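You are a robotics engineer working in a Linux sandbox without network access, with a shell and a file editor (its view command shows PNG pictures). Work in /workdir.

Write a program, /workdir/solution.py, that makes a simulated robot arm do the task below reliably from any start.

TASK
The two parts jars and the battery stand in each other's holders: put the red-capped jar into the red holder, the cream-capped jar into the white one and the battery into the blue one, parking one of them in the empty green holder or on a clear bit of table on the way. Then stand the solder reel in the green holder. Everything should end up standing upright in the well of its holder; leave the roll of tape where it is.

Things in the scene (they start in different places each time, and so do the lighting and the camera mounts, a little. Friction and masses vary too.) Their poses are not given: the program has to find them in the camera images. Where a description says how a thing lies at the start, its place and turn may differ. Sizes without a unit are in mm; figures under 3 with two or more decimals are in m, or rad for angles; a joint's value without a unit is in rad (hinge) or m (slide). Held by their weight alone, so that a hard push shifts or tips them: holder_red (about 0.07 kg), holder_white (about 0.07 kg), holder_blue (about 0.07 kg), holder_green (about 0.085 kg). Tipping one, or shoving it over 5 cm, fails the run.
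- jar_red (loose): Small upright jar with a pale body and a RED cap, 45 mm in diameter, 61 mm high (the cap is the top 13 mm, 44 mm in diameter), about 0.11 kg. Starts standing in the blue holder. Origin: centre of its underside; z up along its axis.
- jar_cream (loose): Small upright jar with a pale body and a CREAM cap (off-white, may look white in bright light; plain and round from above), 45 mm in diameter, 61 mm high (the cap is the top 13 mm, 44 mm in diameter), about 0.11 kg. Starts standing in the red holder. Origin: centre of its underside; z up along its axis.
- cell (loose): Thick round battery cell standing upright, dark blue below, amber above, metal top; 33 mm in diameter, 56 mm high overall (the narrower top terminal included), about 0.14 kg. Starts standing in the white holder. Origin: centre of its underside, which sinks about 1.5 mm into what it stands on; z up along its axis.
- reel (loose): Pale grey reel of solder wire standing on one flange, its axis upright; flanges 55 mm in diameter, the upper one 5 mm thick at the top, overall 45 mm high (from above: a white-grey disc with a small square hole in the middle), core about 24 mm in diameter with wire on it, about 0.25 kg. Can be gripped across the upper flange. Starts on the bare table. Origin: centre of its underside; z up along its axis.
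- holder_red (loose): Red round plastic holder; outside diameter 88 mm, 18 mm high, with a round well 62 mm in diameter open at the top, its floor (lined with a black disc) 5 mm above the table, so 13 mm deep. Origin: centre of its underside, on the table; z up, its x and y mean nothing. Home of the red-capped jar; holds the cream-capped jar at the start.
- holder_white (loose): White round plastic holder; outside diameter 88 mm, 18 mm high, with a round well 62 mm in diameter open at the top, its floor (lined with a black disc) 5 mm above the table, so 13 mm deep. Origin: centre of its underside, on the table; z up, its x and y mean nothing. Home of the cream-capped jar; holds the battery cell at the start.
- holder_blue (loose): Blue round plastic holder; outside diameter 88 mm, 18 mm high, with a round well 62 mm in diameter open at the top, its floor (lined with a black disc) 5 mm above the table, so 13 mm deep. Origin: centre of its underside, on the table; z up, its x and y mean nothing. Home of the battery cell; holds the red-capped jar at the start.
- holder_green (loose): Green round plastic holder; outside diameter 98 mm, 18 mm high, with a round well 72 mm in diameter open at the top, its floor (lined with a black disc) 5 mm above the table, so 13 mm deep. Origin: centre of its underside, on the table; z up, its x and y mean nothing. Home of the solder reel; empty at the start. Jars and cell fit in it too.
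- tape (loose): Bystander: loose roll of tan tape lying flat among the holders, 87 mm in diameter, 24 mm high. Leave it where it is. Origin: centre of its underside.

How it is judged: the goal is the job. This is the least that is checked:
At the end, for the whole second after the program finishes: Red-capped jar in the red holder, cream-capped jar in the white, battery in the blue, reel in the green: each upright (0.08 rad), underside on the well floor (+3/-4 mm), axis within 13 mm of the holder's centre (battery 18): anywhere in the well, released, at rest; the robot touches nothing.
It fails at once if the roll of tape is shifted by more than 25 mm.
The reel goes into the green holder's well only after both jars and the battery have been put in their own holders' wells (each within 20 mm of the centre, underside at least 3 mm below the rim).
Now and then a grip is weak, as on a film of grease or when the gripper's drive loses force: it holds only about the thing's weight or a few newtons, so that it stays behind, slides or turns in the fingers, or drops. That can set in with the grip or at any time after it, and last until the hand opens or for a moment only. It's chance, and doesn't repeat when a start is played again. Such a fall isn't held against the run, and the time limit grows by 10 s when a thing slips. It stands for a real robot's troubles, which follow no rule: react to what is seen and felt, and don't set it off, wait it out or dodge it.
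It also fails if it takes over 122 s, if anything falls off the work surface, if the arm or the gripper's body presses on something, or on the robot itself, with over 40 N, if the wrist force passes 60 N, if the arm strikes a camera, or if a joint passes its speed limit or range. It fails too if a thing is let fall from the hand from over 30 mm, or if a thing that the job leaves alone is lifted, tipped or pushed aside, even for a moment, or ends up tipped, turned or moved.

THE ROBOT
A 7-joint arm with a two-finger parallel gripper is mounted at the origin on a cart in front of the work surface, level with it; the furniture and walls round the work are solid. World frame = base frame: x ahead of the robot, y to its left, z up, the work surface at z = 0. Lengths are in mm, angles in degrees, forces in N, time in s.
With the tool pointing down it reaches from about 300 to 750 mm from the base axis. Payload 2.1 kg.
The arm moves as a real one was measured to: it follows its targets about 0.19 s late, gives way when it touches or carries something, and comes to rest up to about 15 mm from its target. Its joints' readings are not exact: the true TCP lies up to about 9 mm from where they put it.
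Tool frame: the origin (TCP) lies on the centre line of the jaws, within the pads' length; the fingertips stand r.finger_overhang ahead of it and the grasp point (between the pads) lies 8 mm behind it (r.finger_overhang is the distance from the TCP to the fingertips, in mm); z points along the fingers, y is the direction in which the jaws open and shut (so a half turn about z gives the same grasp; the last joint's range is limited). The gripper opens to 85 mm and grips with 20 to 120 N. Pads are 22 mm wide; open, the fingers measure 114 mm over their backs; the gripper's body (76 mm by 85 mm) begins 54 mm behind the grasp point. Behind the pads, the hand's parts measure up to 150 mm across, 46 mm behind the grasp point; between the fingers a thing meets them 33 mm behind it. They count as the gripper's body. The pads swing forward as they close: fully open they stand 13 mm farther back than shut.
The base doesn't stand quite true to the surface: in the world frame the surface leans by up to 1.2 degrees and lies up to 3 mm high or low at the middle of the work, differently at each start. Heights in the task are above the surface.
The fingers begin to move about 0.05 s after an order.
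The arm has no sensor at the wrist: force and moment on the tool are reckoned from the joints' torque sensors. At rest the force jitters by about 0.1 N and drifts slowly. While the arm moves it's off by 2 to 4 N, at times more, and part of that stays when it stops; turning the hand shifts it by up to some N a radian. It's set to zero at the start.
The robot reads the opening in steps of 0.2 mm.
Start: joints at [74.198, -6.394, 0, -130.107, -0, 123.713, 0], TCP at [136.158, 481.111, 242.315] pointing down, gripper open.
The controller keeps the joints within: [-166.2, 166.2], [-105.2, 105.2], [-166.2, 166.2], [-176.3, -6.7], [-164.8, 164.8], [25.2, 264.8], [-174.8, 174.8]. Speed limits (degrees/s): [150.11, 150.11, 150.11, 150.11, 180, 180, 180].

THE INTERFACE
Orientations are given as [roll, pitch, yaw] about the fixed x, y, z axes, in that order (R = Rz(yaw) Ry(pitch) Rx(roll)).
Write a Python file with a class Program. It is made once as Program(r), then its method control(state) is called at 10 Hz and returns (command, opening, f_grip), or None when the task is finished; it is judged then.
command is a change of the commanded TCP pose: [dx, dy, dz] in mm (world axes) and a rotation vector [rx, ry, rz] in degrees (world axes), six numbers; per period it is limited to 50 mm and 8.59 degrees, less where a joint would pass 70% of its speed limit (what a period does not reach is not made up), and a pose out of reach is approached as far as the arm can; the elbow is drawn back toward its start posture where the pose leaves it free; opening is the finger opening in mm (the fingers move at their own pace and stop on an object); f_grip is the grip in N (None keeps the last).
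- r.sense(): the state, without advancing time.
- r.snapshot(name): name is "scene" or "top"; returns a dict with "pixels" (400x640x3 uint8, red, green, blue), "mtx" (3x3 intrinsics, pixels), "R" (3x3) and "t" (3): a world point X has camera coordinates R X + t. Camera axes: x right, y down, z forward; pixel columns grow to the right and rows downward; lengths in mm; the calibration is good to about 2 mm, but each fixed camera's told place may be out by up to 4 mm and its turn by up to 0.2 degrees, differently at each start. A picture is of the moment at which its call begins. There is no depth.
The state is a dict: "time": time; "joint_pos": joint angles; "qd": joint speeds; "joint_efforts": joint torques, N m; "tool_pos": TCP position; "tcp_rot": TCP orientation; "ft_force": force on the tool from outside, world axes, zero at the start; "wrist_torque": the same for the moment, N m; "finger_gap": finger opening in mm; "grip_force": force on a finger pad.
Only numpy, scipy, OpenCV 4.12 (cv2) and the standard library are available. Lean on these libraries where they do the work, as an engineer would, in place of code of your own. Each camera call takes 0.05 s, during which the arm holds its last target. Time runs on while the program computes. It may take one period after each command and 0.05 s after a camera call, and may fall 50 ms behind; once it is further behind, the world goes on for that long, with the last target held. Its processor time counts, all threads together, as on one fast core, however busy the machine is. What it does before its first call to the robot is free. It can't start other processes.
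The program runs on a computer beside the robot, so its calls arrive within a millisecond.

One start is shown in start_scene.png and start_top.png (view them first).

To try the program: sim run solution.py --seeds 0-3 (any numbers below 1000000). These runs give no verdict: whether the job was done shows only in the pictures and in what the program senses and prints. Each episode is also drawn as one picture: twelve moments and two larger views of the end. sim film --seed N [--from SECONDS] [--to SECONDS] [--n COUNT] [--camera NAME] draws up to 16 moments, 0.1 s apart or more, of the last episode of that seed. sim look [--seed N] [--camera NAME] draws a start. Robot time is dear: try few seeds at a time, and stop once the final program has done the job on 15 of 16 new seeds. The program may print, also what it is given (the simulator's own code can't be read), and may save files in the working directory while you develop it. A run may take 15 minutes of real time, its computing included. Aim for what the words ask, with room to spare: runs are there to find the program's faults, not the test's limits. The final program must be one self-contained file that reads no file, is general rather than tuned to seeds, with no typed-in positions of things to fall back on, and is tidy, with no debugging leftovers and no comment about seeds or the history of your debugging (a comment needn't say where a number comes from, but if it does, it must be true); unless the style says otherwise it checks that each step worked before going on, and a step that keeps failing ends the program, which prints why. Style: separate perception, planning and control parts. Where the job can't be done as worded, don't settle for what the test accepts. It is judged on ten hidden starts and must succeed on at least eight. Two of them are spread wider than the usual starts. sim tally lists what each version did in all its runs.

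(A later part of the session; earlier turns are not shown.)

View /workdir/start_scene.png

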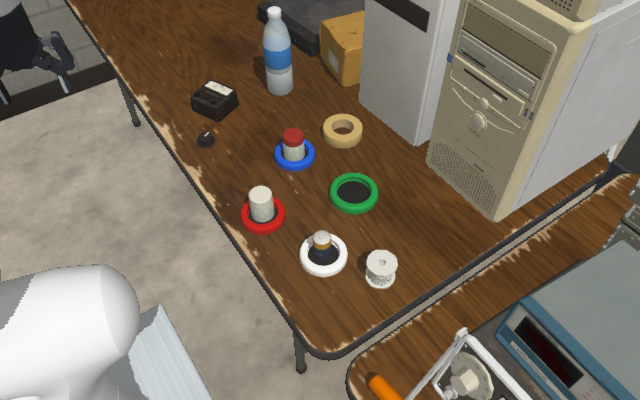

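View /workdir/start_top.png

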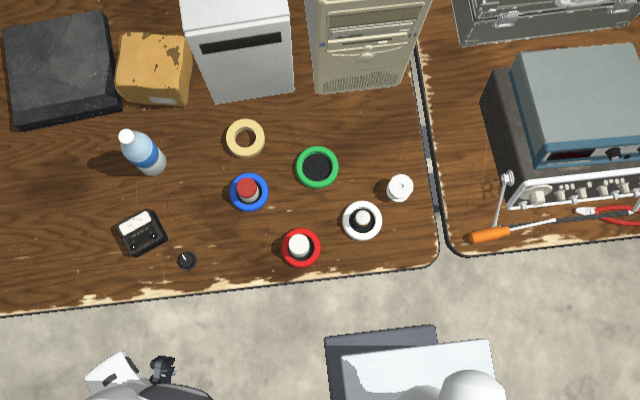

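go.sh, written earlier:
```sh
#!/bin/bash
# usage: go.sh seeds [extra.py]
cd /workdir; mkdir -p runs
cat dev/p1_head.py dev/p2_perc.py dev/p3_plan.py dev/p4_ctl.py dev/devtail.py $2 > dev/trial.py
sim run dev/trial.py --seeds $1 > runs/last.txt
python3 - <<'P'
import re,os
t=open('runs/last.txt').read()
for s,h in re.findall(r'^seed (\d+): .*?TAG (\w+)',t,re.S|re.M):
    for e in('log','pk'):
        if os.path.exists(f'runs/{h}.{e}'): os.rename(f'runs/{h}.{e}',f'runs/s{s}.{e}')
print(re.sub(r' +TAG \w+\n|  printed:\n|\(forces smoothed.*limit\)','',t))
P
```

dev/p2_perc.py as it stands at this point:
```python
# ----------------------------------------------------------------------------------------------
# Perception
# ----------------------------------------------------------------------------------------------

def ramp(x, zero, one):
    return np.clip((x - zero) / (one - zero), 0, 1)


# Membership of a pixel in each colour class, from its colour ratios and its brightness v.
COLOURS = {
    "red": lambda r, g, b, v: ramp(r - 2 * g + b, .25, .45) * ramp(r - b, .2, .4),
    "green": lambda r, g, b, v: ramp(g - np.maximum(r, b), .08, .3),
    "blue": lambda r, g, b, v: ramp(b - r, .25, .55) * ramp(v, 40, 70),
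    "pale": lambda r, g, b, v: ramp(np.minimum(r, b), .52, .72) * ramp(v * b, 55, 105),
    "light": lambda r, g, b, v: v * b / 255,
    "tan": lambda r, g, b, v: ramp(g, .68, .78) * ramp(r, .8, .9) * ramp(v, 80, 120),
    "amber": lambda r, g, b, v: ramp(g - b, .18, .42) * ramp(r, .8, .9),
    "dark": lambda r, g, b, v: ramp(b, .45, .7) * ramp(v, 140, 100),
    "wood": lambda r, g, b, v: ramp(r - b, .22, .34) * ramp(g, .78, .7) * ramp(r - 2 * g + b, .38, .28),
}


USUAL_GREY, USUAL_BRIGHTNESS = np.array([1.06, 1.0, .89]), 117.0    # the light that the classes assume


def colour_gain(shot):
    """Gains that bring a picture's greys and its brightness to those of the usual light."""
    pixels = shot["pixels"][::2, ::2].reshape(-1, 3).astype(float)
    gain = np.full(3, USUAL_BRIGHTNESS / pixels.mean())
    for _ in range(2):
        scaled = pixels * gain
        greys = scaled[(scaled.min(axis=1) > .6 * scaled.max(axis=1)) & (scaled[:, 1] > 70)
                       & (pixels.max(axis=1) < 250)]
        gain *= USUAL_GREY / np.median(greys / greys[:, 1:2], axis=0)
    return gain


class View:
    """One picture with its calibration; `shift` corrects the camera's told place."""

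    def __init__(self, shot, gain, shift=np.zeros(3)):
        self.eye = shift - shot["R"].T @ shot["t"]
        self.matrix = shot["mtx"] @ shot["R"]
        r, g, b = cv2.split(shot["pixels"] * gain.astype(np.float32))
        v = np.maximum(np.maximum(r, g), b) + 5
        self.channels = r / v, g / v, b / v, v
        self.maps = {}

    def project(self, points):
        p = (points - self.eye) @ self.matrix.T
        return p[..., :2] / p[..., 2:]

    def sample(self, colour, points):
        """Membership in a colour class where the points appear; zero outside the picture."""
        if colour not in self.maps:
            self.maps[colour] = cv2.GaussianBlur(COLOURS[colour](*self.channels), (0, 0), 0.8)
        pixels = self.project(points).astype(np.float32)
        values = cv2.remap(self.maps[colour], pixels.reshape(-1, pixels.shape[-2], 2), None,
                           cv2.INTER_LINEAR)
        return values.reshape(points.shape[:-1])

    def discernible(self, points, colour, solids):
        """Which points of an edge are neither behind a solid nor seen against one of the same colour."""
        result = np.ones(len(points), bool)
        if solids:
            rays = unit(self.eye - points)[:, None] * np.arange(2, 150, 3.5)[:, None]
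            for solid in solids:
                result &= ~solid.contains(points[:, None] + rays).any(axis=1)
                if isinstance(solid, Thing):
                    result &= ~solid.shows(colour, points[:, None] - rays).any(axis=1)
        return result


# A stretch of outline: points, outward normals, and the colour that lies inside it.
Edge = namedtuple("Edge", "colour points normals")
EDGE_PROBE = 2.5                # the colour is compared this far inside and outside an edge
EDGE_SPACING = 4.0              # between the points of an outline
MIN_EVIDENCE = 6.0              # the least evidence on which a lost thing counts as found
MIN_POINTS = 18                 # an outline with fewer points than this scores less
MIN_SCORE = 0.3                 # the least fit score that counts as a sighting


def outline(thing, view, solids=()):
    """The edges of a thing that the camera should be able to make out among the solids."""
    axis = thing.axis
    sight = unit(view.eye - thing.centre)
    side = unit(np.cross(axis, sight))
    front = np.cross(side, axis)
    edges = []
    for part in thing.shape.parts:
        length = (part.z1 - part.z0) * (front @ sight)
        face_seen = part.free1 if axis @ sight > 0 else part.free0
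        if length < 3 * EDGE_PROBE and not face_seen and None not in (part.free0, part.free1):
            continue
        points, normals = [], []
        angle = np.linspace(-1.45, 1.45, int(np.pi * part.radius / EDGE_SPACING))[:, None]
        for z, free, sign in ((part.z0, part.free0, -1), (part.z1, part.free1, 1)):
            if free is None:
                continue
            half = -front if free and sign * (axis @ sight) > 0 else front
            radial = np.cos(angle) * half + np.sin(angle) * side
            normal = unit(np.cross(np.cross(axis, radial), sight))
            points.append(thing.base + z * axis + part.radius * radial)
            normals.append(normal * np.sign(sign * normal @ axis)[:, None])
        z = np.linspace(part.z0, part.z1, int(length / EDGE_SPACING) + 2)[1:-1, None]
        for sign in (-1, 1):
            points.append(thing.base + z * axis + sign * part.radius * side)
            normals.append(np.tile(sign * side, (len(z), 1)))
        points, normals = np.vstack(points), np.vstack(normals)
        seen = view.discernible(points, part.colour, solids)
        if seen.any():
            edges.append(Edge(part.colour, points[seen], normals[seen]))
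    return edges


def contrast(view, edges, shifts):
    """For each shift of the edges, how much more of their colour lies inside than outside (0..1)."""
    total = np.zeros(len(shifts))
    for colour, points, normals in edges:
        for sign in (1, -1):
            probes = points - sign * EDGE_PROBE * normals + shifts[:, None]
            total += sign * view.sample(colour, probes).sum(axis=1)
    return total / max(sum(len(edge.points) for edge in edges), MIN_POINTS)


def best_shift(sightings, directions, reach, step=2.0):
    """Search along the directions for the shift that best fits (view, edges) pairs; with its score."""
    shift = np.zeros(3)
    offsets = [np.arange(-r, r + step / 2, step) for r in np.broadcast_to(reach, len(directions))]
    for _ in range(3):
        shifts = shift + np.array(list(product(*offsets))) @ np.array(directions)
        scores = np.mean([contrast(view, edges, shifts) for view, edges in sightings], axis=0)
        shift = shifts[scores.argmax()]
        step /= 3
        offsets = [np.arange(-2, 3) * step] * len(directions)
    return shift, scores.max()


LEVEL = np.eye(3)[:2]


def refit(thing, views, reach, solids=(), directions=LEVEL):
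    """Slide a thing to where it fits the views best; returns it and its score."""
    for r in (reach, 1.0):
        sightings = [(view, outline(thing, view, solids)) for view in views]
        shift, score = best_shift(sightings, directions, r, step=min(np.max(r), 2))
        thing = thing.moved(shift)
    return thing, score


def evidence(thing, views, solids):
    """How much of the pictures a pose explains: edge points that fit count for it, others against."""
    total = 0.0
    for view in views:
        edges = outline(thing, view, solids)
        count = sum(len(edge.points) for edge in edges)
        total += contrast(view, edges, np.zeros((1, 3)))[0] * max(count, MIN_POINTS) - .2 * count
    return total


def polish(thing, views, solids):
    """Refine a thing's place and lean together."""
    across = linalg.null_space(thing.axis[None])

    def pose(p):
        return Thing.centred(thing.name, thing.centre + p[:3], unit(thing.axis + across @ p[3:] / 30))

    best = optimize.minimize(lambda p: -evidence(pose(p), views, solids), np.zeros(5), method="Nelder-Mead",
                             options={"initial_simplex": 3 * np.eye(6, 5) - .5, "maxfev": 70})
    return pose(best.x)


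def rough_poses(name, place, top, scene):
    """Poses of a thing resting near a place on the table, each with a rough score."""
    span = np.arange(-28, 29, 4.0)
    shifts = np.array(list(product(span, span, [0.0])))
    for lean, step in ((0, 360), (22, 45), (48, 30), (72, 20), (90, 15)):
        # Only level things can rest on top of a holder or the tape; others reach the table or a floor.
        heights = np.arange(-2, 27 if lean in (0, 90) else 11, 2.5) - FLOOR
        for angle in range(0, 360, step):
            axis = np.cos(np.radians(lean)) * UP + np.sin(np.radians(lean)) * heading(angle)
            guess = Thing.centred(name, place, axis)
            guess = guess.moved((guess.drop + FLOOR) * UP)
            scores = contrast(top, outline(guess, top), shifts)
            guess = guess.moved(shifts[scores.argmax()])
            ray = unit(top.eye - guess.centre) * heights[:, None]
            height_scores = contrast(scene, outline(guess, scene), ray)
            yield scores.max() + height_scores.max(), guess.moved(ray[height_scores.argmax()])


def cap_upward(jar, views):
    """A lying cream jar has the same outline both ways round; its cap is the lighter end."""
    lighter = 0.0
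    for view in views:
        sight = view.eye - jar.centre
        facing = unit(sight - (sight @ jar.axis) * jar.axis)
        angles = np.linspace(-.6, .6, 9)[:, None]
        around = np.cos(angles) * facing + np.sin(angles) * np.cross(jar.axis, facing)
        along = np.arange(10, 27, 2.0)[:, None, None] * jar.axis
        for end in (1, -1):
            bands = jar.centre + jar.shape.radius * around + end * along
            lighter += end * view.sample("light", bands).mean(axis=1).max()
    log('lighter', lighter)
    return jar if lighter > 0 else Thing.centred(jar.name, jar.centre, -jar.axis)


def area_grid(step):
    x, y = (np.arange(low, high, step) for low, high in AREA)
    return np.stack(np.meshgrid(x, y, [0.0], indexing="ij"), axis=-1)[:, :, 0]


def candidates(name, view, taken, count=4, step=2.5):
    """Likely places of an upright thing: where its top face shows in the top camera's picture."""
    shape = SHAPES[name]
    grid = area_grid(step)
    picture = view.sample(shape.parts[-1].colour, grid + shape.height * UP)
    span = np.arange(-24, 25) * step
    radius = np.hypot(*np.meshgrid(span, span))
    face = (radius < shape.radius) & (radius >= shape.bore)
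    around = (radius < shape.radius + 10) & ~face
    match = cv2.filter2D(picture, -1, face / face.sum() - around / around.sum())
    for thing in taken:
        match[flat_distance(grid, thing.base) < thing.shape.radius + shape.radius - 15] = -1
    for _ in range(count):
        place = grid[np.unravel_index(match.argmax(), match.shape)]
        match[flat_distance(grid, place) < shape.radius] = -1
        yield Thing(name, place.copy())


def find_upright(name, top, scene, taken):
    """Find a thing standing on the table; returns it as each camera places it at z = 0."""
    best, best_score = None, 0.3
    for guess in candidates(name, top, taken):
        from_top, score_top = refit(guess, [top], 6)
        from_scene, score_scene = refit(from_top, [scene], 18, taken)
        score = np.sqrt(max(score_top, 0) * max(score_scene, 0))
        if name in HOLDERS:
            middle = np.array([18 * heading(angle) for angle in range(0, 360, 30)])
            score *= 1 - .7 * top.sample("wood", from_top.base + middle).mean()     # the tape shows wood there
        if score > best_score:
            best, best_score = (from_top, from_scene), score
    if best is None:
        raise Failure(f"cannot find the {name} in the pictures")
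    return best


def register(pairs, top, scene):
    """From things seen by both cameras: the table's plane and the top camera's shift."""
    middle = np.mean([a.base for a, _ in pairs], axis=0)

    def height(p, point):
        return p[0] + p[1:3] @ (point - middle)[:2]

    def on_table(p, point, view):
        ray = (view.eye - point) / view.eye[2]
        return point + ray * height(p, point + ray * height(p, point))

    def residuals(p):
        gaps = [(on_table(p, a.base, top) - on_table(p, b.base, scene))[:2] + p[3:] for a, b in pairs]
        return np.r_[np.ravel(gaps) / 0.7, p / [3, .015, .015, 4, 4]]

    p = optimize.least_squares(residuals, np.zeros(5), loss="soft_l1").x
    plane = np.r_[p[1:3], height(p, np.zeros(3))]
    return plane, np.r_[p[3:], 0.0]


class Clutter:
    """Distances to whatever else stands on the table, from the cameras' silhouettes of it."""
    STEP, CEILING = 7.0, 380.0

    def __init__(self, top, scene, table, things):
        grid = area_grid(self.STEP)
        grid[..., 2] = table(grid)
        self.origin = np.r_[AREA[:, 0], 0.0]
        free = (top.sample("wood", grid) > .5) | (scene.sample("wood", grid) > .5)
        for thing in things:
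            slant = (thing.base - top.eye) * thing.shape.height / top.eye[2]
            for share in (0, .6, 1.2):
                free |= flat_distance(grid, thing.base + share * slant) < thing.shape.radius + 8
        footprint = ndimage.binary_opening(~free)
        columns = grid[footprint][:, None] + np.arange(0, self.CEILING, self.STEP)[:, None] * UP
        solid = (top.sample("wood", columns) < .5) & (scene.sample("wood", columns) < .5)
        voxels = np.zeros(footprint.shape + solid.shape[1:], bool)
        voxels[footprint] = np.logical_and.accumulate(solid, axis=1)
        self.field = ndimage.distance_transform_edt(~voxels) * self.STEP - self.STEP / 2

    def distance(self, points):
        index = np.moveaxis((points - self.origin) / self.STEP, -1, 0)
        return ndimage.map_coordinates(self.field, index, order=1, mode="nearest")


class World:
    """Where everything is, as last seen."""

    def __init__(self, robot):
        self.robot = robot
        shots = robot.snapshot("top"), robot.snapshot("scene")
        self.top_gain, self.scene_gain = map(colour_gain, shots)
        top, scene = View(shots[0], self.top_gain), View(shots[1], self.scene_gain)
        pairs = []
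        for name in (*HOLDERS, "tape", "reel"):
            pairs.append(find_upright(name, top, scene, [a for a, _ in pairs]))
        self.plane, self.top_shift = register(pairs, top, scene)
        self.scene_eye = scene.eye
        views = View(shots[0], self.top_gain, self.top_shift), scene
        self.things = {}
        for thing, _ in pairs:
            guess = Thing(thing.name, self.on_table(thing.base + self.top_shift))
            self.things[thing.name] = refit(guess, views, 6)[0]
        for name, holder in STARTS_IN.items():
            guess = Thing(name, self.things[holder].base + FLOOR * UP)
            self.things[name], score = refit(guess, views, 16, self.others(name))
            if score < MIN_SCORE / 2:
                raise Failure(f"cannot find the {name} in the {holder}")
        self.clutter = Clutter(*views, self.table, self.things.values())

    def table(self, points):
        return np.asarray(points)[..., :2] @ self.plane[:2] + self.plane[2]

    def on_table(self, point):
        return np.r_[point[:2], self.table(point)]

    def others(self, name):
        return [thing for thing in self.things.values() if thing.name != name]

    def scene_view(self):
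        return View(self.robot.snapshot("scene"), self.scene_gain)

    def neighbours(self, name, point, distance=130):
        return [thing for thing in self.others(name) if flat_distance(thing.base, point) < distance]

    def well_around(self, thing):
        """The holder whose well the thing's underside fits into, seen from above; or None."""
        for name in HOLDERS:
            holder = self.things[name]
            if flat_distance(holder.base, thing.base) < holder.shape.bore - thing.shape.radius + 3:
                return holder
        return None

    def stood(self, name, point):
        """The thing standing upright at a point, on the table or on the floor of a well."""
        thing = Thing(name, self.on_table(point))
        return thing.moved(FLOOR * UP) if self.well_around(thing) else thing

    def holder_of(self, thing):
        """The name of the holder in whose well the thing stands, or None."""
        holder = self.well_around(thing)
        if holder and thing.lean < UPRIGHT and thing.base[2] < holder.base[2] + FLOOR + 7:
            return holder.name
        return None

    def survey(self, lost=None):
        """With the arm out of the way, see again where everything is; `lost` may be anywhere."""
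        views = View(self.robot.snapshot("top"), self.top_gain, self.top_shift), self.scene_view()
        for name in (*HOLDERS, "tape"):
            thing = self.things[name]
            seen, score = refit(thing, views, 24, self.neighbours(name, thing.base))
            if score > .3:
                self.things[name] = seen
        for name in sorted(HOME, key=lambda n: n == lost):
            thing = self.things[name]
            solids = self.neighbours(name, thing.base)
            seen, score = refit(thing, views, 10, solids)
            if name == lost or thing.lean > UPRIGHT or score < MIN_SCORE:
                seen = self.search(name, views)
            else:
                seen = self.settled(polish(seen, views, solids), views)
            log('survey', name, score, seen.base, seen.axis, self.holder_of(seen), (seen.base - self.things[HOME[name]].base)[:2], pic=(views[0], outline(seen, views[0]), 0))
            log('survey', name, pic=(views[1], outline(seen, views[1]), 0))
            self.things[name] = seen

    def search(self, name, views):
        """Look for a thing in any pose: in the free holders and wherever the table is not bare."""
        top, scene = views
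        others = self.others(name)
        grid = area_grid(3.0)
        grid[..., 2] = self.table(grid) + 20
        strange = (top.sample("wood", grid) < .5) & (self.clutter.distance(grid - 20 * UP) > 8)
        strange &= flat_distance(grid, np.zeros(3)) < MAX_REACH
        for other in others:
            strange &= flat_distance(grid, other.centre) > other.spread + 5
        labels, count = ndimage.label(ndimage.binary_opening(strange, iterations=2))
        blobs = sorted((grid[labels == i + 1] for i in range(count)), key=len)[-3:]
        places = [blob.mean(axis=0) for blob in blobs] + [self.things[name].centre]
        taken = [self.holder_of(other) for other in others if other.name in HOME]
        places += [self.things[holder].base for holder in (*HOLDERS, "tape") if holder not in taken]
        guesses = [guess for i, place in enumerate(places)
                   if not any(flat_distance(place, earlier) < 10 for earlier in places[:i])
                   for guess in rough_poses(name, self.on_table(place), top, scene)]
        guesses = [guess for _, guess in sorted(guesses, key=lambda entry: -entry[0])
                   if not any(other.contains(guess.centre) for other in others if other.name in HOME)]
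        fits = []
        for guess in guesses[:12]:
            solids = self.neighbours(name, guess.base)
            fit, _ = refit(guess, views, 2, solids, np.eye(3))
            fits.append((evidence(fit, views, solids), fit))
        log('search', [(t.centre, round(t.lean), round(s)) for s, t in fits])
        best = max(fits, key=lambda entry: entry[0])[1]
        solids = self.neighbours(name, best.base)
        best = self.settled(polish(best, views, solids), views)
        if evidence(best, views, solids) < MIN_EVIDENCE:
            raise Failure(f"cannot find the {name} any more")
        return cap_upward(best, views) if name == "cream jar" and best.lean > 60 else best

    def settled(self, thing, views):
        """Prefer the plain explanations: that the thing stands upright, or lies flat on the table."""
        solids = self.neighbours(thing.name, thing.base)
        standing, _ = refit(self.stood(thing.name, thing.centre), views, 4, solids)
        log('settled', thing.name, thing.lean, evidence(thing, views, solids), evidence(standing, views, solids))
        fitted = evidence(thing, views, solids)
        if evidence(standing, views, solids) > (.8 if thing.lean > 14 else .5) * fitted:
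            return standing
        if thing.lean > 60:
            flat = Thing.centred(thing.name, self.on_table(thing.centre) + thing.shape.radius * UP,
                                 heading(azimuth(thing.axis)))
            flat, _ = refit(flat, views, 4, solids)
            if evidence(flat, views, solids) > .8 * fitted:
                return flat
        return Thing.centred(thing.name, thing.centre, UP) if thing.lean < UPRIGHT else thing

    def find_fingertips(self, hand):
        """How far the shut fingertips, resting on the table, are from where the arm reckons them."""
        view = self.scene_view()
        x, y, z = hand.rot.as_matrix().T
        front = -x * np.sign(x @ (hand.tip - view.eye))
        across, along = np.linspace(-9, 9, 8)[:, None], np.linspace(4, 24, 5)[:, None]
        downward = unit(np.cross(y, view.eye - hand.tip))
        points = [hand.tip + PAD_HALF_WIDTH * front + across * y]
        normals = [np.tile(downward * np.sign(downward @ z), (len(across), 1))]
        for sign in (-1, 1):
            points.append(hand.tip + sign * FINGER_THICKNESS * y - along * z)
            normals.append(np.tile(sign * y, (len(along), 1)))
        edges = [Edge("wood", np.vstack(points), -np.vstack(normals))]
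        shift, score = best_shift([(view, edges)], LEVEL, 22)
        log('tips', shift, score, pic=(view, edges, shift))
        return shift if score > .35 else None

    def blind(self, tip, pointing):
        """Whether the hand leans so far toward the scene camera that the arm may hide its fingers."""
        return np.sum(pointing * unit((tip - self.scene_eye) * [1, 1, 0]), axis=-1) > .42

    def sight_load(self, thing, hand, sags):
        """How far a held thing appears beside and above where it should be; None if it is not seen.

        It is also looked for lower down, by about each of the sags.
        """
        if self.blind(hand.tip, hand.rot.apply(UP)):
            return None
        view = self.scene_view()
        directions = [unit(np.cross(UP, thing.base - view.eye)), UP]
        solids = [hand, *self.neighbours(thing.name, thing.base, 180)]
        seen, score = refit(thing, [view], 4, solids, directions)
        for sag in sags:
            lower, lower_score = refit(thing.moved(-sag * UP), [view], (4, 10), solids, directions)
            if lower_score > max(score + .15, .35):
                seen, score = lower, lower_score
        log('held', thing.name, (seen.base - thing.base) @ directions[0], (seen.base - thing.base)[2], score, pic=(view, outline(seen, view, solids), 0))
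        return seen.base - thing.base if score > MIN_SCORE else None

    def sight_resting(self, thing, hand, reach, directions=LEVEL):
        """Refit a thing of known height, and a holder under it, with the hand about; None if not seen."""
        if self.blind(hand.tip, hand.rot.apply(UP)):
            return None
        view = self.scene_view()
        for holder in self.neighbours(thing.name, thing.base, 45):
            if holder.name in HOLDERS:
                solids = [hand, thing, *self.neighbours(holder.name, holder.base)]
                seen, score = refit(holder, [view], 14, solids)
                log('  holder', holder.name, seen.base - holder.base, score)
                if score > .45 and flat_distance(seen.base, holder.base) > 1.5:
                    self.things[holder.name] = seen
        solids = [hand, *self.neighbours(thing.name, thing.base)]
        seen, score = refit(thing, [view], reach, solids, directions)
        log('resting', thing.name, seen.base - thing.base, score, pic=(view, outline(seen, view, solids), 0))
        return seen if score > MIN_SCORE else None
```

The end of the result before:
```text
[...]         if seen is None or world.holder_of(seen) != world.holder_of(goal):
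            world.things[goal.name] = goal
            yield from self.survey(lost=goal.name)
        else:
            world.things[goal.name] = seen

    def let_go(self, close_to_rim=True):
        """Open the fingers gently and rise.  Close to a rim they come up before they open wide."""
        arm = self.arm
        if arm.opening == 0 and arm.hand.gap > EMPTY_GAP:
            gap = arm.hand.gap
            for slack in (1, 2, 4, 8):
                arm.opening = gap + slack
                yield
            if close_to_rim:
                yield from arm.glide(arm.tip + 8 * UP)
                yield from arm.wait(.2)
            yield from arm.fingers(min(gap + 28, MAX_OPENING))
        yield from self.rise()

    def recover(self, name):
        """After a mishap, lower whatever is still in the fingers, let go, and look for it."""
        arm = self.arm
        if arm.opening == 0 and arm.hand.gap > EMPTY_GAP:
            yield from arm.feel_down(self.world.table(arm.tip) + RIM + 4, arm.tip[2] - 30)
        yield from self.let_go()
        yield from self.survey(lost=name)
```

```bash
cd /workdir && sed -n 268,330p <(cat dev/p3_plan.py dev/p4_ctl.py); grep -n "class Clutter" -A95 dev/p2_perc.py; cat dev/go.sh; ls dev runs | head -100
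```

```bash
cd /workdir && sim film --seed 208 --from 3.0 --to 4.6 --n 6 --camera scene; sim look --seed 208; sim look --seed 208 --camera top
```

```text
            self.bias = np.clip(self.bias + (short - self.bias) * 0.7 / (1 + speed / 150),
                                -self.MAX_BIAS, self.MAX_BIAS)
        position = self.tip - self.offset - self.overhang * self.rot.apply(UP) + self.bias[:3]
        rot = Rotation.from_rotvec(self.bias[3:], degrees=True) * self.rot
        last_position, last_rot = self.sent[0]
        self.sent.appendleft((position, rot))
        return np.r_[position - last_position, (rot * last_rot.inv()).as_rotvec(degrees=True)]

    def shift_frame(self, shift):
        self.offset = self.offset + shift
        self.tip = self.tip + shift
        self.read(self.state)

    def halt(self):
        """Make the present pose the goal."""
        self.tip, self.rot = self.hand.tip, self.hand.rot

    def guarded(self, motion):
        """Run a motion, but stop if the hand runs into something."""
        before = self.force
        for _ in motion:
            yield
            if np.linalg.norm(self.force - before) > BUMP_FORCE:
                self.halt()
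                raise Mishap("the hand ran into something")

    def wait(self, seconds):
        for _ in range(round(seconds / PERIOD)):
            yield

    def glide(self, path, rot=None, speed=300.0, accel=600.0):
        """Move the goal smoothly through the path's points, turning to `rot` on the way."""
        return self.guarded(self.follow(path, rot, speed, accel))

    def follow(self, path, rot, speed, accel):
        path = np.vstack([self.tip, path])
        along = np.r_[0, np.cumsum(np.linalg.norm(np.diff(path, axis=0), axis=1))]
        rot_at = turning(self.rot, self.rot if rot is None else rot)
        stages = rot_at(np.linspace(0, 1, 9)[:, None])
        turn = np.degrees((stages[1:] * stages[:-1].inv()).magnitude().sum())
        turn_speed = 65 if stages.apply(UP)[:, 2].max() < -.9 else 48
        duration = max(1.5 * along[-1] / speed, np.sqrt(6 * along[-1] / accel),
                       1.5 * turn / turn_speed, PERIOD)
        for u in np.linspace(0, 1, int(np.ceil(duration / PERIOD)) + 1)[1:]:
            u = u * u * (3 - 2 * u)
            self.tip = np.array([np.interp(u * along[-1], along, column) for column in path.T])
            self.rot = rot_at(u)
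            yield

    def settle(self, tolerance, patience=1.2):
        """Wait for the hand to come to rest at its goal."""
        for _ in self.guarded(self.wait(patience)):
            before = self.hand.tip
            yield
            if max(np.linalg.norm(self.hand.tip - self.tip),
                   np.linalg.norm(self.hand.tip - before)) < tolerance:
                break
        log('  settled', self.hand.tip - self.tip)
        if np.linalg.norm(self.hand.tip - self.tip) > 20:
            raise Mishap("the arm does not reach its goal")

    def feel_down(self, level, slow_from, overtravel=0.0):
        """Lower the hand until it meets something (True) or its tip is down at `level` (False).
267:class Clutter:
268-    """Distances to whatever else stands on the table, from the cameras' silhouettes of it."""
269-    STEP, CEILING = 7.0, 380.0
270-
271-    def __init__(self, top, scene, table, things):
272-        grid = area_grid(self.STEP)
273-        grid[..., 2] = table(grid)
274-        self.origin = np.r_[AREA[:, 0], 0.0]
275-        free = (top.sample("wood", grid) > .5) | (scene.sample("wood", grid) > .5)
276-        for thing in things:
277-            slant = (thing.base - top.eye) * thing.shape.height / top.eye[2]
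278-            for share in (0, .6, 1.2):
279-                free |= flat_distance(grid, thing.base + share * slant) < thing.shape.radius + 8
280-        footprint = ndimage.binary_opening(~free)
281-        columns = grid[footprint][:, None] + np.arange(0, self.CEILING, self.STEP)[:, None] * UP
282-        solid = (top.sample("wood", columns) < .5) & (scene.sample("wood", columns) < .5)
283-        voxels = np.zeros(footprint.shape + solid.shape[1:], bool)
284-        voxels[footprint] = np.logical_and.accumulate(solid, axis=1)
285-        self.field = ndimage.distance_transform_edt(~voxels) * self.STEP - self.STEP / 2
286-
287-    def distance(self, points):
288-        index = np.moveaxis((points - self.origin) / self.STEP, -1, 0)
289-        return ndimage.map_coordinates(self.field, index, order=1, mode="nearest")
290-
291-
292-class World:
293-    """Where everything is, as last seen."""
294-
295-    def __init__(self, robot):
296-        self.robot = robot
297-        shots = robot.snapshot("top"), robot.snapshot("scene")
298-        self.top_gain, self.scene_gain = map(colour_gain, shots)
299-        top, scene = View(shots[0], self.top_gain), View(shots[1], self.scene_gain)
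300-        pairs = []
301-        for name in (*HOLDERS, "tape", "reel"):
302-            pairs.append(find_upright(name, top, scene, [a for a, _ in pairs]))
303-        self.plane, self.top_shift = register(pairs, top, scene)
304-        self.scene_eye = scene.eye
305-        views = View(shots[0], self.top_gain, self.top_shift), scene
306-        self.things = {}
307-        for thing, _ in pairs:
308-            guess = Thing(thing.name, self.on_table(thing.base + self.top_shift))
309-            self.things[thing.name] = refit(guess, views, 6)[0]
310-        for name, holder in STARTS_IN.items():
311-            guess = Thing(name, self.things[holder].base + FLOOR * UP)
312-            self.things[name], score = refit(guess, views, 16, self.others(name))
313-            if score < MIN_SCORE / 2:
314-                raise Failure(f"cannot find the {name} in the {holder}")
315-        self.clutter = Clutter(*views, self.table, self.things.values())
316-
317-    def table(self, points):
318-        return np.asarray(points)[..., :2] @ self.plane[:2] + self.plane[2]
319-
320-    def on_table(self, point):
321-        return np.r_[point[:2], self.table(point)]
322-
323-    def others(self, name):
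324-        return [thing for thing in self.things.values() if thing.name != name]
325-
326-    def scene_view(self):
327-        return View(self.robot.snapshot("scene"), self.scene_gain)
328-
329-    def neighbours(self, name, point, distance=130):
330-        return [thing for thing in self.others(name) if flat_distance(thing.base, point) < distance]
331-
332-    def well_around(self, thing):
333-        """The holder whose well the thing's underside fits into, seen from above; or None."""
334-        for name in HOLDERS:
335-            holder = self.things[name]
336-            if flat_distance(holder.base, thing.base) < holder.shape.bore - thing.shape.radius + 3:
337-                return holder
338-        return None
339-
340-    def stood(self, name, point):
341-        """The thing standing upright at a point, on the table or on the floor of a well."""
342-        thing = Thing(name, self.on_table(point))
343-        return thing.moved(FLOOR * UP) if self.well_around(thing) else thing
344-
345-    def holder_of(self, thing):
346-        """The name of the holder in whose well the thing stands, or None."""
347-        holder = self.well_around(thing)
348-        if holder and thing.lean < UPRIGHT and thing.base[2] < holder.base[2] + FLOOR + 7:
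349-            return holder.name
350-        return None
351-
352-    def survey(self, lost=None):
353-        """With the arm out of the way, see again where everything is; `lost` may be anywhere."""
354-        views = View(self.robot.snapshot("top"), self.top_gain, self.top_shift), self.scene_view()
355-        for name in (*HOLDERS, "tape"):
356-            thing = self.things[name]
357-            seen, score = refit(thing, views, 24, self.neighbours(name, thing.base))
358-            if score > .3:
359-                self.things[name] = seen
360-        for name in sorted(HOME, key=lambda n: n == lost):
361-            thing = self.things[name]
362-            solids = self.neighbours(name, thing.base)
#!/bin/bash
# usage: go.sh seeds [extra.py]
cd /workdir; mkdir -p runs
cat dev/p1_head.py dev/p2_perc.py dev/p3_plan.py dev/p4_ctl.py dev/devtail.py $2 > dev/trial.py
sim run dev/trial.py --seeds $1 > runs/last.txt
python3 - <<'P'
import re,os
t=open('runs/last.txt').read()
for s,h in re.findall(r'^seed (\d+): .*?TAG (\w+)',t,re.S|re.M):
    for e in('log','pk'):
        if os.path.exists(f'runs/{h}.{e}'): os.rename(f'runs/{h}.{e}',f'runs/s{s}.{e}')
print(re.sub(r' +TAG \w+\n|  printed:\n|\(forces smoothed.*limit\)','',t))
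P
dev:
build.py
c.py
cap.log
cap.py
devtail.py
drop.py
exp1.pk
exp1.py
fr.py
go.sh
lay.py
m0.png
m1.png
m2.png
p1_head.py
p2_perc.py
p3_plan.py
p4_ctl.py
pics.py
sum.sh
t1.py
t2.py
t3.out
t3.py
t3b.py
t4.py
t5.py
t6.out
t6.py
t7.py
tr.py
trial.py
v.py

runs:
last.txt
lost_bat_11297_73.pk
lost_bat_11658_102.pk
lost_bat_11658_18.pk
lost_bat_11658_78.pk
lost_bat_12072_110.pk
lost_bat_12072_28.pk
lost_bat_12072_30.pk
lost_bat_12072_88.pk
lost_bat_12072_91.pk
lost_bat_13323_18.pk
lost_cre_11806_114.pk
lost_cre_11806_19.pk
lost_cre_11806_20.pk
lost_cre_11806_38.pk
lost_cre_11806_94.pk
lost_cre_12333_34.pk
lost_cre_12849_19.pk
lost_cre_13323_27.pk
lost_cre_13677_30.pk
lost_cre_13677_42.pk
lost_cre_13677_69.pk
lost_cre_13677_89.pk
lost_red_10535_30.pk
lost_red_10535_88.pk
lost_red_11658_53.pk
s0.log
s0.pk
s1.log
s1.pk
s10.log
s10.pk
s100.log
s100.pk
s101.log
s101.pk
s102.log
s102.pk
s103.log
s103.pk
s104.log
s104.pk
s105.log
s105.pk
s11.log
s11.pk
s12.log
s12.pk
s13.log
s13.pk
s14.log
s14.pk
s15.log
s15.pk
s16.log
s16.pk
s17.log
s17.pk
s18.log
s18.pk
s19.log
s19.pk
s2.log
s2.pk
```

```text
picture: /workdir/pics/part_5_208.png
picture: /workdir/pics/look_2.png
picture: /workdir/pics/look_3.png
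```

View /workdir/pics/part_5_208.png

View /workdir/pics/look_3.png

```bash
cd /workdir && cat dev/p1_head.py dev/devtail.py dev/cap.py dev/t7.py dev/t3.py; ls *.pk dev/*.pk caps 2>/dev/null | head -50; ls; sed -n 1,266p dev/p2_perc.py
```

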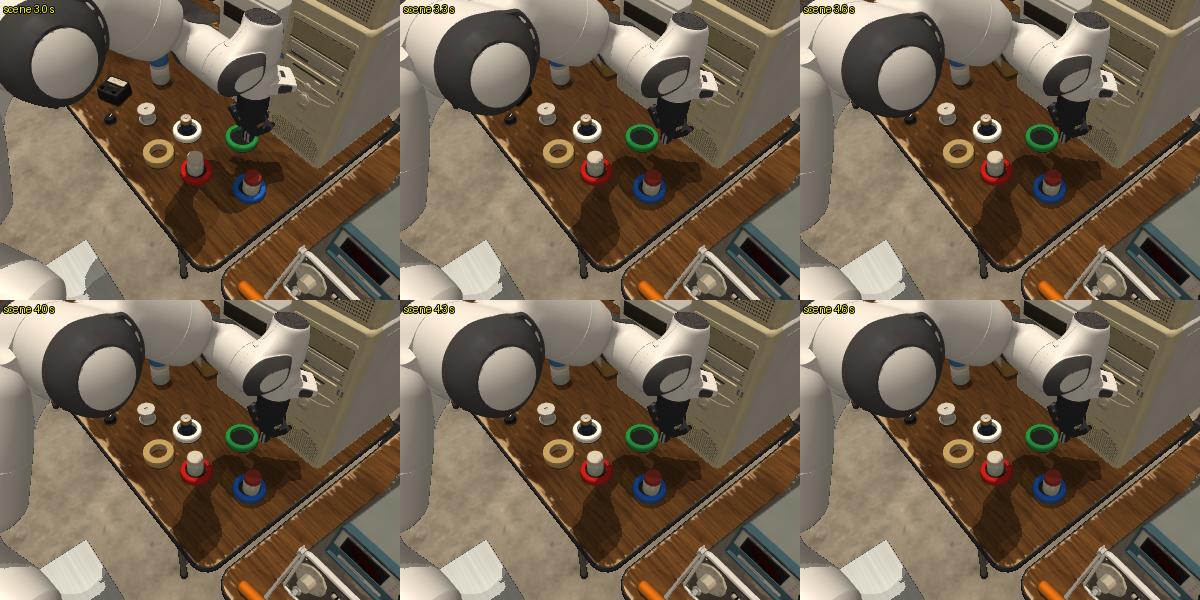

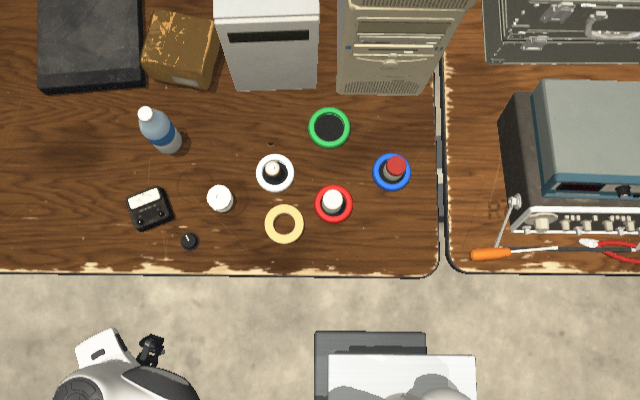

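```text
"""Sort two jars and a battery into their own holders, then stand the solder reel in the green one.

Perception fits the outlines of the known shapes to colour maps of the two cameras' pictures.
Planning chooses the next move, the hand's posture and a route.  Control servoes the arm and
runs the moves, checking each step by finger gap, force and sight.

Lengths are in mm, angles in degrees.  Positions are in the frame of the scene camera's told
calibration; the top camera and the arm's own readings are registered to it at the start.
"""
from collections import Counter, deque, namedtuple
from dataclasses import dataclass, field
from itertools import product

import cv2
import numpy as np
from scipy import linalg, ndimage, optimize
from scipy.spatial.transform import Rotation

cv2.setNumThreads(1)

UP = np.array([0.0, 0.0, 1.0])
AREA = np.array([[320.0, 820.0], [-220.0, 660.0]])      # x and y range that the cameras search

# ----------------------------------------------------------------------------------------------
# What is known beforehand: the things and the hand
# ----------------------------------------------------------------------------------------------

RIM, FLOOR = 18.0, 5.0          # a holder's rim and well floor, above the table

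# One cylinder of a shape as it shows in a picture, rounded edges left off.
# Each end is free (True), adjoins a part of another colour (False), or shows no edge (None).
Part = namedtuple("Part", "colour radius z0 z1 free0 free1")
Shape = namedtuple("Shape", "radius height bore parts")


def holder_shape(colour, radius, bore):
    return Shape(radius, RIM, bore, [Part(colour, radius, 2, RIM - 4, True, True)])


SHAPES = {
    "green holder": holder_shape("green", 49, 36),
    "blue holder": holder_shape("blue", 44, 31),
    "red holder": holder_shape("red", 44, 31),
    "white holder": holder_shape("pale", 44, 31),
    "tape": Shape(43.5, 24, 25, [Part("tan", 43.5, 0, 24, True, True)]),
    "red jar": Shape(22.5, 61, 0, [Part("pale", 22, 4, 45, True, False),
                                   Part("red", 21.5, 45, 59, False, True)]),
    "cream jar": Shape(22.5, 61, 0, [Part("pale", 22, 5, 58.5, True, True)]),
    "battery": Shape(16.5, 54.5, 0, [Part("dark", 16.5, 1, 39, True, False),
                                     Part("amber", 16.5, 39, 53.5, False, False),
                                     Part("pale", 16, 53.5, 54, False, True)]),
    "reel": Shape(27.5, 45, 0, [Part("pale", 27.5, 1.5, 4, True, None),
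                                Part("pale", 27.5, 40, 44, None, True)]),
}
HOME = {"red jar": "red holder", "cream jar": "white holder", "battery": "blue holder",
        "reel": "green holder"}
STARTS_IN = {"red jar": "blue holder", "cream jar": "red holder", "battery": "white holder"}
HOLDERS = tuple(HOME.values())
UPRIGHT = 10.0                  # a thing seen to lean less than this counts as standing

MAX_REACH = 820.0               # from the base's axis, with the hand tilted outward
MAX_OPENING = 85.0
PAD_HALF_WIDTH, FINGER_THICKNESS = 11.0, 14.5


def pad_setback(gap):
    """How far the fingertips stand behind their shut position: an arc, 13 mm deep at full opening."""
    return 56.7 - np.sqrt(57.0 ** 2 - (gap / 2 - 6) ** 2)


def unit(v):
    return v / np.maximum(np.linalg.norm(v, axis=-1, keepdims=True), 1e-9)


def flat_distance(a, b):
    return np.linalg.norm((np.asarray(a)[..., :2] - np.asarray(b)[..., :2]), axis=-1)


def azimuth(v):
    return np.degrees(np.arctan2(v[1], v[0]))


def heading(angle):
    return np.array([np.cos(np.radians(angle)), np.sin(np.radians(angle)), 0.0])


class Failure(Exception):
    """The job cannot go on."""


class Mishap(Exception):
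    """A move went wrong in a way that a fresh look and another try may mend."""


class Slip(Mishap):
    """The load is still between the fingers, but they do not hold it properly."""


@dataclass
class Thing:
    name: str
    base: np.ndarray                                     # centre of the underside
    axis: np.ndarray = field(default_factory=UP.copy)

    @property
    def shape(self):
        return SHAPES[self.name]

    @property
    def centre(self):
        return self.base + self.axis * self.shape.height / 2

    @property
    def lean(self):
        return np.degrees(np.arccos(np.clip(self.axis[2], -1, 1)))

    @property
    def drop(self):
        """How far its lowest point lies below its centre (and its highest above)."""
        upright = abs(self.axis[2])
        return upright * self.shape.height / 2 + np.sqrt(max(1 - upright ** 2, 0)) * self.shape.radius

    @property
    def spread(self):
        """How far it reaches sideways from its centre."""
        return np.hypot(self.shape.radius, np.linalg.norm(self.axis[:2]) * self.shape.height / 2)

    @classmethod
    def centred(cls, name, centre, axis):
        return cls(name, centre - axis * SHAPES[name].height / 2, axis)

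    def moved(self, shift):
        return Thing(self.name, self.base + shift, self.axis)

    def within(self, points, z0, z1, inner, outer):
        """Which points lie in a ring about its axis."""
        along = (points - self.base) @ self.axis
        radial = np.linalg.norm(points - self.base - along[..., None] * self.axis, axis=-1)
        return (along > z0) & (along < z1) & (radial > inner) & (radial < outer)

    def contains(self, points):
        return self.within(points, 0, self.shape.height + 1, self.shape.bore - 1, self.shape.radius + 1)

    def shows(self, colour, points, margin=3.5):
        """Which points lie in or close to a part of it that has the colour."""
        result = np.zeros(points.shape[:-1], bool)
        if colour == "dark" and self.name in HOLDERS:
            result |= self.within(points, 0, RIM, -1, self.shape.bore + margin)
        for part in self.shape.parts:
            if part.colour == colour:
                result |= self.within(points, part.z0 - margin, part.z1 + margin,
                                      self.shape.bore - margin, part.radius + margin)
        return result


@dataclass
class Hand:
    """The gripper.  Its origin is the point where the fingertips meet when shut."""
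    tip: np.ndarray
    rot: Rotation
    gap: float

    def contains(self, points):
        x, y, z = np.moveaxis(np.abs((points - self.tip) @ self.rot.as_matrix()), -1, 0)
        behind = (self.tip - points) @ self.rot.apply(UP)
        fingers = ((behind > -2) & (x < PAD_HALF_WIDTH + 3) & (y > self.gap / 2 - 2)
                   & (y < self.gap / 2 + FINGER_THICKNESS + 3))
        knuckles = (behind > 36) & (x < 22) & (y < 78) & (y > self.gap / 2 - (behind - 34))
        body = (behind > 68) & (np.hypot(x, y) < 44)
        return fingers | knuckles | body



# ---- development harness ----
import pickle as _pk, hashlib as _h, os as _os
np.set_printoptions(suppress=True, precision=1, linewidth=200)
_L = dict(lines=[], pics=[], trace=[], t=0, shots=[])
def log(*a, pic=None):
    s = f"{_L['t']:.1f} " + ' '.join(f'{x:.2f}' if isinstance(x, (float, np.floating)) else str(x) for x in a)
    _L['lines'].append(s)
    if pic is not None:
        v, edges, shift = pic
        uv = [v.project(e.points + shift) for e in edges]
        if uv:
            uv = np.vstack(uv); c = np.round(uv.mean(0))
            _L['pics'].append((s, cv2.imencode('.jpg', cv2.getRectSubPix(v.pixels, (75, 75), tuple(c)), [1, 95])[1], np.float32(uv - c + 37)))
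_vi = View.__init__
def _init(self, shot, *a):
    _vi(self, shot, *a); self.pixels = shot['pixels']
View.__init__ = _init
_P = Program
class Program(_P):
    def control(self, st):
        _L['t'] = st['time']
        try:
            out = super().control(st)
        except Exception:
            import traceback; traceback.print_exc(); log(traceback.format_exc()); out = None
        _L['trace'].append((st, self.arm.tip.copy(), self.arm.hand.tip.copy(), self.arm.bias.copy()))
        if not hasattr(self, 'tag'):
            self.tag = _h.md5(self.world.scene_eye.tobytes()).hexdigest()[:6] if hasattr(self, 'world') else 'none'
            print('TAG', self.tag); self.n = 0; self.f = open(f'/workdir/runs/{self.tag}.log', 'w')
        self.f.write(''.join(l + '\n' for l in _L['lines'][self.n:])); self.f.flush(); self.n = len(_L['lines'])
        if out is None or (st['time'] > 121 and not hasattr(self, 'dumped')):
            self.dumped = True
            _pk.dump(_L, open(f'/workdir/runs/{self.tag}.pk', 'wb'))
        return out

_sv = World.survey
def _survey(self, lost=None):
    if lost: _pk.dump((dict(top=self.robot.snapshot('top'), scene=self.robot.snapshot('scene')), {k: (t.base, t.axis) for k, t in self.things.items()}, lost, self.plane, self.top_shift), open(f"/workdir/runs/lost_{lost[:3]}_{int(self.scene_eye[0]*100)}_{_L['t']:.0f}.pk", 'wb'))
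    _sv(self, lost)
World.survey = _survey
import numpy as np, pickle, hashlib, os, time
class Program:
    def __init__(s,r):
        s.r=r
    def control(s,st):
        d={n:s.r.snapshot(n) for n in("top","scene")}
        d['st']=st
        k=len(os.listdir('/workdir/data'))
        h=hashlib.md5(d['top']['t'].tobytes()).hexdigest()[:6]
        pickle.dump(d,open(f'/workdir/data/{h}.pk','wb'))
        print(h)
        return None
import sys,pickle,copy; sys.path.insert(0,'.')
from solution import *
np.set_printoptions(suppress=True,precision=1,linewidth=200)
class R:
    def __init__(s,d): s.d=d
    def snapshot(s,n): return s.d[n]
rng=np.random.default_rng(0)
for label,gain in (('dark',[.65]*3),('bright',[1.3]*3),('warm',[1.08,1,.85]),('cool',[.9,1,1.12]),('green',[.94,1.06,.94])):
    bad=[];E=[]
    for i in range(24):
        d=pickle.load(open(f'data/s{i}.pk','rb')); w0=World(R(d)); e=copy.deepcopy(d)
        for n in('top','scene'): e[n]['pixels']=np.uint8(np.clip(d[n]['pixels']*np.array(gain)+rng.normal(0,3,(400,640,3)),0,255))
        try:
            w=World(R(e)); err,who=max((np.linalg.norm(w.things[n].base-w0.things[n].base),n) for n in w.things); E.append(err)
            c=abs((w.clutter.field<0).sum()/(w0.clutter.field<0).sum()-1)
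            if err>3 or c>.3: bad.append((i,who,round(err),round(float(c),1)))
        except Failure as f: bad.append((i,str(f)[12:30]))
    print(label,np.round(np.median(E),1),bad)
import sys,pickle,time
exec(''.join(open(f'dev/{n}.py').read() for n in('p1_head','p2_perc','p3_plan')))
np.set_printoptions(suppress=True,precision=1,linewidth=220)
LOG=[]
def log(*a,pic=None): LOG.append(a)
class R:
    def __init__(s,d): s.d=d
    def snapshot(s,n): return s.d[n]
if __name__=='__main__':
 for i in range(0,24):
    d=pickle.load(open(f'data/s{i}.pk','rb')); w=World(R(d)); old=dict(w.things); p=Planner(w); LOG.clear()
    t0=time.process_time(); w.survey(list(HOME)[i%4]); T=time.process_time()-t0
    print(i,f'{T:.1f}s',[f'{np.linalg.norm(w.things[n].base-old[n].base):.1f}' for n in HOME],[f'{a[1][:3]} {a[2]:.0f} {a[3]:.2f} {a[4]:.2f}' for a in LOG if a[0]=='settled'],[sorted([float(x[2]) for x in a[1]])[::-1] for a in LOG if a[0]=='search'])
    o=[]
    while m:=p.next_move():
        tip=p.grasp_tip(m.thing,m.take); e=p.grasp_tip(m.goal,m.put)
        path,h=p.route(tip,m.take,e,m.put,m.thing)
        o.append(f"{m.take.as_euler('xyz',degrees=True)[1:]}{m.put.as_euler('xyz',degrees=True)[2]:.0f} c{m.cost:.0f} r{p.clutter_room(ball_centres(tip,m.take)):.0f}/{p.things_room(ball_centres(tip,m.take),m.thing.name):.0f} h{h:.0f}"); w.things[m.thing.name]=m.goal
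    print('     ',' | '.join(o))
dev/exp1.pk
data
dev
pics
runs
solution.py
start_scene.png
start_top.png
# ----------------------------------------------------------------------------------------------
# Perception
# ----------------------------------------------------------------------------------------------

def ramp(x, zero, one):
    return np.clip((x - zero) / (one - zero), 0, 1)


# Membership of a pixel in each colour class, from its colour ratios and its brightness v.
COLOURS = {
    "red": lambda r, g, b, v: ramp(r - 2 * g + b, .25, .45) * ramp(r - b, .2, .4),
    "green": lambda r, g, b, v: ramp(g - np.maximum(r, b), .08, .3),
    "blue": lambda r, g, b, v: ramp(b - r, .25, .55) * ramp(v, 40, 70),
    "pale": lambda r, g, b, v: ramp(np.minimum(r, b), .52, .72) * ramp(v * b, 55, 105),
    "light": lambda r, g, b, v: v * b / 255,
    "tan": lambda r, g, b, v: ramp(g, .68, .78) * ramp(r, .8, .9) * ramp(v, 80, 120),
    "amber": lambda r, g, b, v: ramp(g - b, .18, .42) * ramp(r, .8, .9),
    "dark": lambda r, g, b, v: ramp(b, .45, .7) * ramp(v, 140, 100),
    "wood": lambda r, g, b, v: ramp(r - b, .22, .34) * ramp(g, .78, .7) * ramp(r - 2 * g + b, .38, .28),
}


USUAL_GREY, USUAL_BRIGHTNESS = np.array([1.06, 1.0, .89]), 117.0    # the light that the classes assume


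def colour_gain(shot):
    """Gains that bring a picture's greys and its brightness to those of the usual light."""
    pixels = shot["pixels"][::2, ::2].reshape(-1, 3).astype(float)
    gain = np.full(3, USUAL_BRIGHTNESS / pixels.mean())
    for _ in range(2):
        scaled = pixels * gain
        greys = scaled[(scaled.min(axis=1) > .6 * scaled.max(axis=1)) & (scaled[:, 1] > 70)
                       & (pixels.max(axis=1) < 250)]
        gain *= USUAL_GREY / np.median(greys / greys[:, 1:2], axis=0)
    return gain


class View:
    """One picture with its calibration; `shift` corrects the camera's told place."""

    def __init__(self, shot, gain, shift=np.zeros(3)):
        self.eye = shift - shot["R"].T @ shot["t"]
        self.matrix = shot["mtx"] @ shot["R"]
        r, g, b = cv2.split(shot["pixels"] * gain.astype(np.float32))
        v = np.maximum(np.maximum(r, g), b) + 5
        self.channels = r / v, g / v, b / v, v
        self.maps = {}

    def project(self, points):
        p = (points - self.eye) @ self.matrix.T
        return p[..., :2] / p[..., 2:]

    def sample(self, colour, points):
        """Membership in a colour class where the points appear; zero outside the picture."""
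        if colour not in self.maps:
            self.maps[colour] = cv2.GaussianBlur(COLOURS[colour](*self.channels), (0, 0), 0.8)
        pixels = self.project(points).astype(np.float32)
        values = cv2.remap(self.maps[colour], pixels.reshape(-1, pixels.shape[-2], 2), None,
                           cv2.INTER_LINEAR)
        return values.reshape(points.shape[:-1])

    def discernible(self, points, colour, solids):
        """Which points of an edge are neither behind a solid nor seen against one of the same colour."""
        result = np.ones(len(points), bool)
        if solids:
            rays = unit(self.eye - points)[:, None] * np.arange(2, 150, 3.5)[:, None]
            for solid in solids:
                result &= ~solid.contains(points[:, None] + rays).any(axis=1)
                if isinstance(solid, Thing):
                    result &= ~solid.shows(colour, points[:, None] - rays).any(axis=1)
        return result


# A stretch of outline: points, outward normals, and the colour that lies inside it.
Edge = namedtuple("Edge", "colour points normals")
EDGE_PROBE = 2.5                # the colour is compared this far inside and outside an edge
EDGE_SPACING = 4.0              # between the points of an outline
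MIN_EVIDENCE = 6.0              # the least evidence on which a lost thing counts as found
MIN_POINTS = 18                 # an outline with fewer points than this scores less
MIN_SCORE = 0.3                 # the least fit score that counts as a sighting


def outline(thing, view, solids=()):
    """The edges of a thing that the camera should be able to make out among the solids."""
    axis = thing.axis
    sight = unit(view.eye - thing.centre)
    side = unit(np.cross(axis, sight))
    front = np.cross(side, axis)
    edges = []
    for part in thing.shape.parts:
        length = (part.z1 - part.z0) * (front @ sight)
        face_seen = part.free1 if axis @ sight > 0 else part.free0
        if length < 3 * EDGE_PROBE and not face_seen and None not in (part.free0, part.free1):
            continue
        points, normals = [], []
        angle = np.linspace(-1.45, 1.45, int(np.pi * part.radius / EDGE_SPACING))[:, None]
        for z, free, sign in ((part.z0, part.free0, -1), (part.z1, part.free1, 1)):
            if free is None:
                continue
            half = -front if free and sign * (axis @ sight) > 0 else front
            radial = np.cos(angle) * half + np.sin(angle) * side
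            normal = unit(np.cross(np.cross(axis, radial), sight))
            points.append(thing.base + z * axis + part.radius * radial)
            normals.append(normal * np.sign(sign * normal @ axis)[:, None])
        z = np.linspace(part.z0, part.z1, int(length / EDGE_SPACING) + 2)[1:-1, None]
        for sign in (-1, 1):
            points.append(thing.base + z * axis + sign * part.radius * side)
            normals.append(np.tile(sign * side, (len(z), 1)))
        points, normals = np.vstack(points), np.vstack(normals)
        seen = view.discernible(points, part.colour, solids)
        if seen.any():
            edges.append(Edge(part.colour, points[seen], normals[seen]))
    return edges


def contrast(view, edges, shifts):
    """For each shift of the edges, how much more of their colour lies inside than outside (0..1)."""
    total = np.zeros(len(shifts))
    for colour, points, normals in edges:
        for sign in (1, -1):
            probes = points - sign * EDGE_PROBE * normals + shifts[:, None]
            total += sign * view.sample(colour, probes).sum(axis=1)
    return total / max(sum(len(edge.points) for edge in edges), MIN_POINTS)


def best_shift(sightings, directions, reach, step=2.0):
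    """Search along the directions for the shift that best fits (view, edges) pairs; with its score."""
    shift = np.zeros(3)
    offsets = [np.arange(-r, r + step / 2, step) for r in np.broadcast_to(reach, len(directions))]
    for _ in range(3):
        shifts = shift + np.array(list(product(*offsets))) @ np.array(directions)
        scores = np.mean([contrast(view, edges, shifts) for view, edges in sightings], axis=0)
        shift = shifts[scores.argmax()]
        step /= 3
        offsets = [np.arange(-2, 3) * step] * len(directions)
    return shift, scores.max()


LEVEL = np.eye(3)[:2]


def refit(thing, views, reach, solids=(), directions=LEVEL):
    """Slide a thing to where it fits the views best; returns it and its score."""
    for r in (reach, 1.0):
        sightings = [(view, outline(thing, view, solids)) for view in views]
        shift, score = best_shift(sightings, directions, r, step=min(np.max(r), 2))
        thing = thing.moved(shift)
    return thing, score


def evidence(thing, views, solids):
    """How much of the pictures a pose explains: edge points that fit count for it, others against."""
    total = 0.0
    for view in views:
        edges = outline(thing, view, solids)
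        count = sum(len(edge.points) for edge in edges)
        total += contrast(view, edges, np.zeros((1, 3)))[0] * max(count, MIN_POINTS) - .2 * count
    return total


def polish(thing, views, solids):
    """Refine a thing's place and lean together."""
    across = linalg.null_space(thing.axis[None])

    def pose(p):
        return Thing.centred(thing.name, thing.centre + p[:3], unit(thing.axis + across @ p[3:] / 30))

    best = optimize.minimize(lambda p: -evidence(pose(p), views, solids), np.zeros(5), method="Nelder-Mead",
                             options={"initial_simplex": 3 * np.eye(6, 5) - .5, "maxfev": 70})
    return pose(best.x)


def rough_poses(name, place, top, scene):
    """Poses of a thing resting near a place on the table, each with a rough score."""
    span = np.arange(-28, 29, 4.0)
    shifts = np.array(list(product(span, span, [0.0])))
    for lean, step in ((0, 360), (22, 45), (48, 30), (72, 20), (90, 15)):
        # Only level things can rest on top of a holder or the tape; others reach the table or a floor.
        heights = np.arange(-2, 27 if lean in (0, 90) else 11, 2.5) - FLOOR
        for angle in range(0, 360, step):
            axis = np.cos(np.radians(lean)) * UP + np.sin(np.radians(lean)) * heading(angle)
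            guess = Thing.centred(name, place, axis)
            guess = guess.moved((guess.drop + FLOOR) * UP)
            scores = contrast(top, outline(guess, top), shifts)
            guess = guess.moved(shifts[scores.argmax()])
            ray = unit(top.eye - guess.centre) * heights[:, None]
            height_scores = contrast(scene, outline(guess, scene), ray)
            yield scores.max() + height_scores.max(), guess.moved(ray[height_scores.argmax()])


def cap_upward(jar, views):
    """A lying cream jar has the same outline both ways round; its cap is the lighter end."""
    lighter = 0.0
    for view in views:
        sight = view.eye - jar.centre
        facing = unit(sight - (sight @ jar.axis) * jar.axis)
        angles = np.linspace(-.6, .6, 9)[:, None]
        around = np.cos(angles) * facing + np.sin(angles) * np.cross(jar.axis, facing)
        along = np.arange(10, 27, 2.0)[:, None, None] * jar.axis
        for end in (1, -1):
            bands = jar.centre + jar.shape.radius * around + end * along
            lighter += end * view.sample("light", bands).mean(axis=1).max()
    log('lighter', lighter)
    return jar if lighter > 0 else Thing.centred(jar.name, jar.centre, -jar.axis)


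def area_grid(step):
    x, y = (np.arange(low, high, step) for low, high in AREA)
    return np.stack(np.meshgrid(x, y, [0.0], indexing="ij"), axis=-1)[:, :, 0]


def candidates(name, view, taken, count=4, step=2.5):
    """Likely places of an upright thing: where its top face shows in the top camera's picture."""
    shape = SHAPES[name]
    grid = area_grid(step)
    picture = view.sample(shape.parts[-1].colour, grid + shape.height * UP)
    span = np.arange(-24, 25) * step
    radius = np.hypot(*np.meshgrid(span, span))
    face = (radius < shape.radius) & (radius >= shape.bore)
    around = (radius < shape.radius + 10) & ~face
    match = cv2.filter2D(picture, -1, face / face.sum() - around / around.sum())
    for thing in taken:
        match[flat_distance(grid, thing.base) < thing.shape.radius + shape.radius - 15] = -1
    for _ in range(count):
        place = grid[np.unravel_index(match.argmax(), match.shape)]
        match[flat_distance(grid, place) < shape.radius] = -1
        yield Thing(name, place.copy())


def find_upright(name, top, scene, taken):
    """Find a thing standing on the table; returns it as each camera places it at z = 0."""
    best, best_score = None, 0.3
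    for guess in candidates(name, top, taken):
        from_top, score_top = refit(guess, [top], 6)
        from_scene, score_scene = refit(from_top, [scene], 18, taken)
        score = np.sqrt(max(score_top, 0) * max(score_scene, 0))
        if name in HOLDERS:
            middle = np.array([18 * heading(angle) for angle in range(0, 360, 30)])
            score *= 1 - .7 * top.sample("wood", from_top.base + middle).mean()     # the tape shows wood there
        if score > best_score:
            best, best_score = (from_top, from_scene), score
    if best is None:
        raise Failure(f"cannot find the {name} in the pictures")
    return best


def register(pairs, top, scene):
    """From things seen by both cameras: the table's plane and the top camera's shift."""
    middle = np.mean([a.base for a, _ in pairs], axis=0)

    def height(p, point):
        return p[0] + p[1:3] @ (point - middle)[:2]

    def on_table(p, point, view):
        ray = (view.eye - point) / view.eye[2]
        return point + ray * height(p, point + ray * height(p, point))

    def residuals(p):
        gaps = [(on_table(p, a.base, top) - on_table(p, b.base, scene))[:2] + p[3:] for a, b in pairs]
        return np.r_[np.ravel(gaps) / 0.7, p / [3, .015, .015, 4, 4]]

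    p = optimize.least_squares(residuals, np.zeros(5), loss="soft_l1").x
    plane = np.r_[p[1:3], height(p, np.zeros(3))]
    return plane, np.r_[p[3:], 0.0]
```

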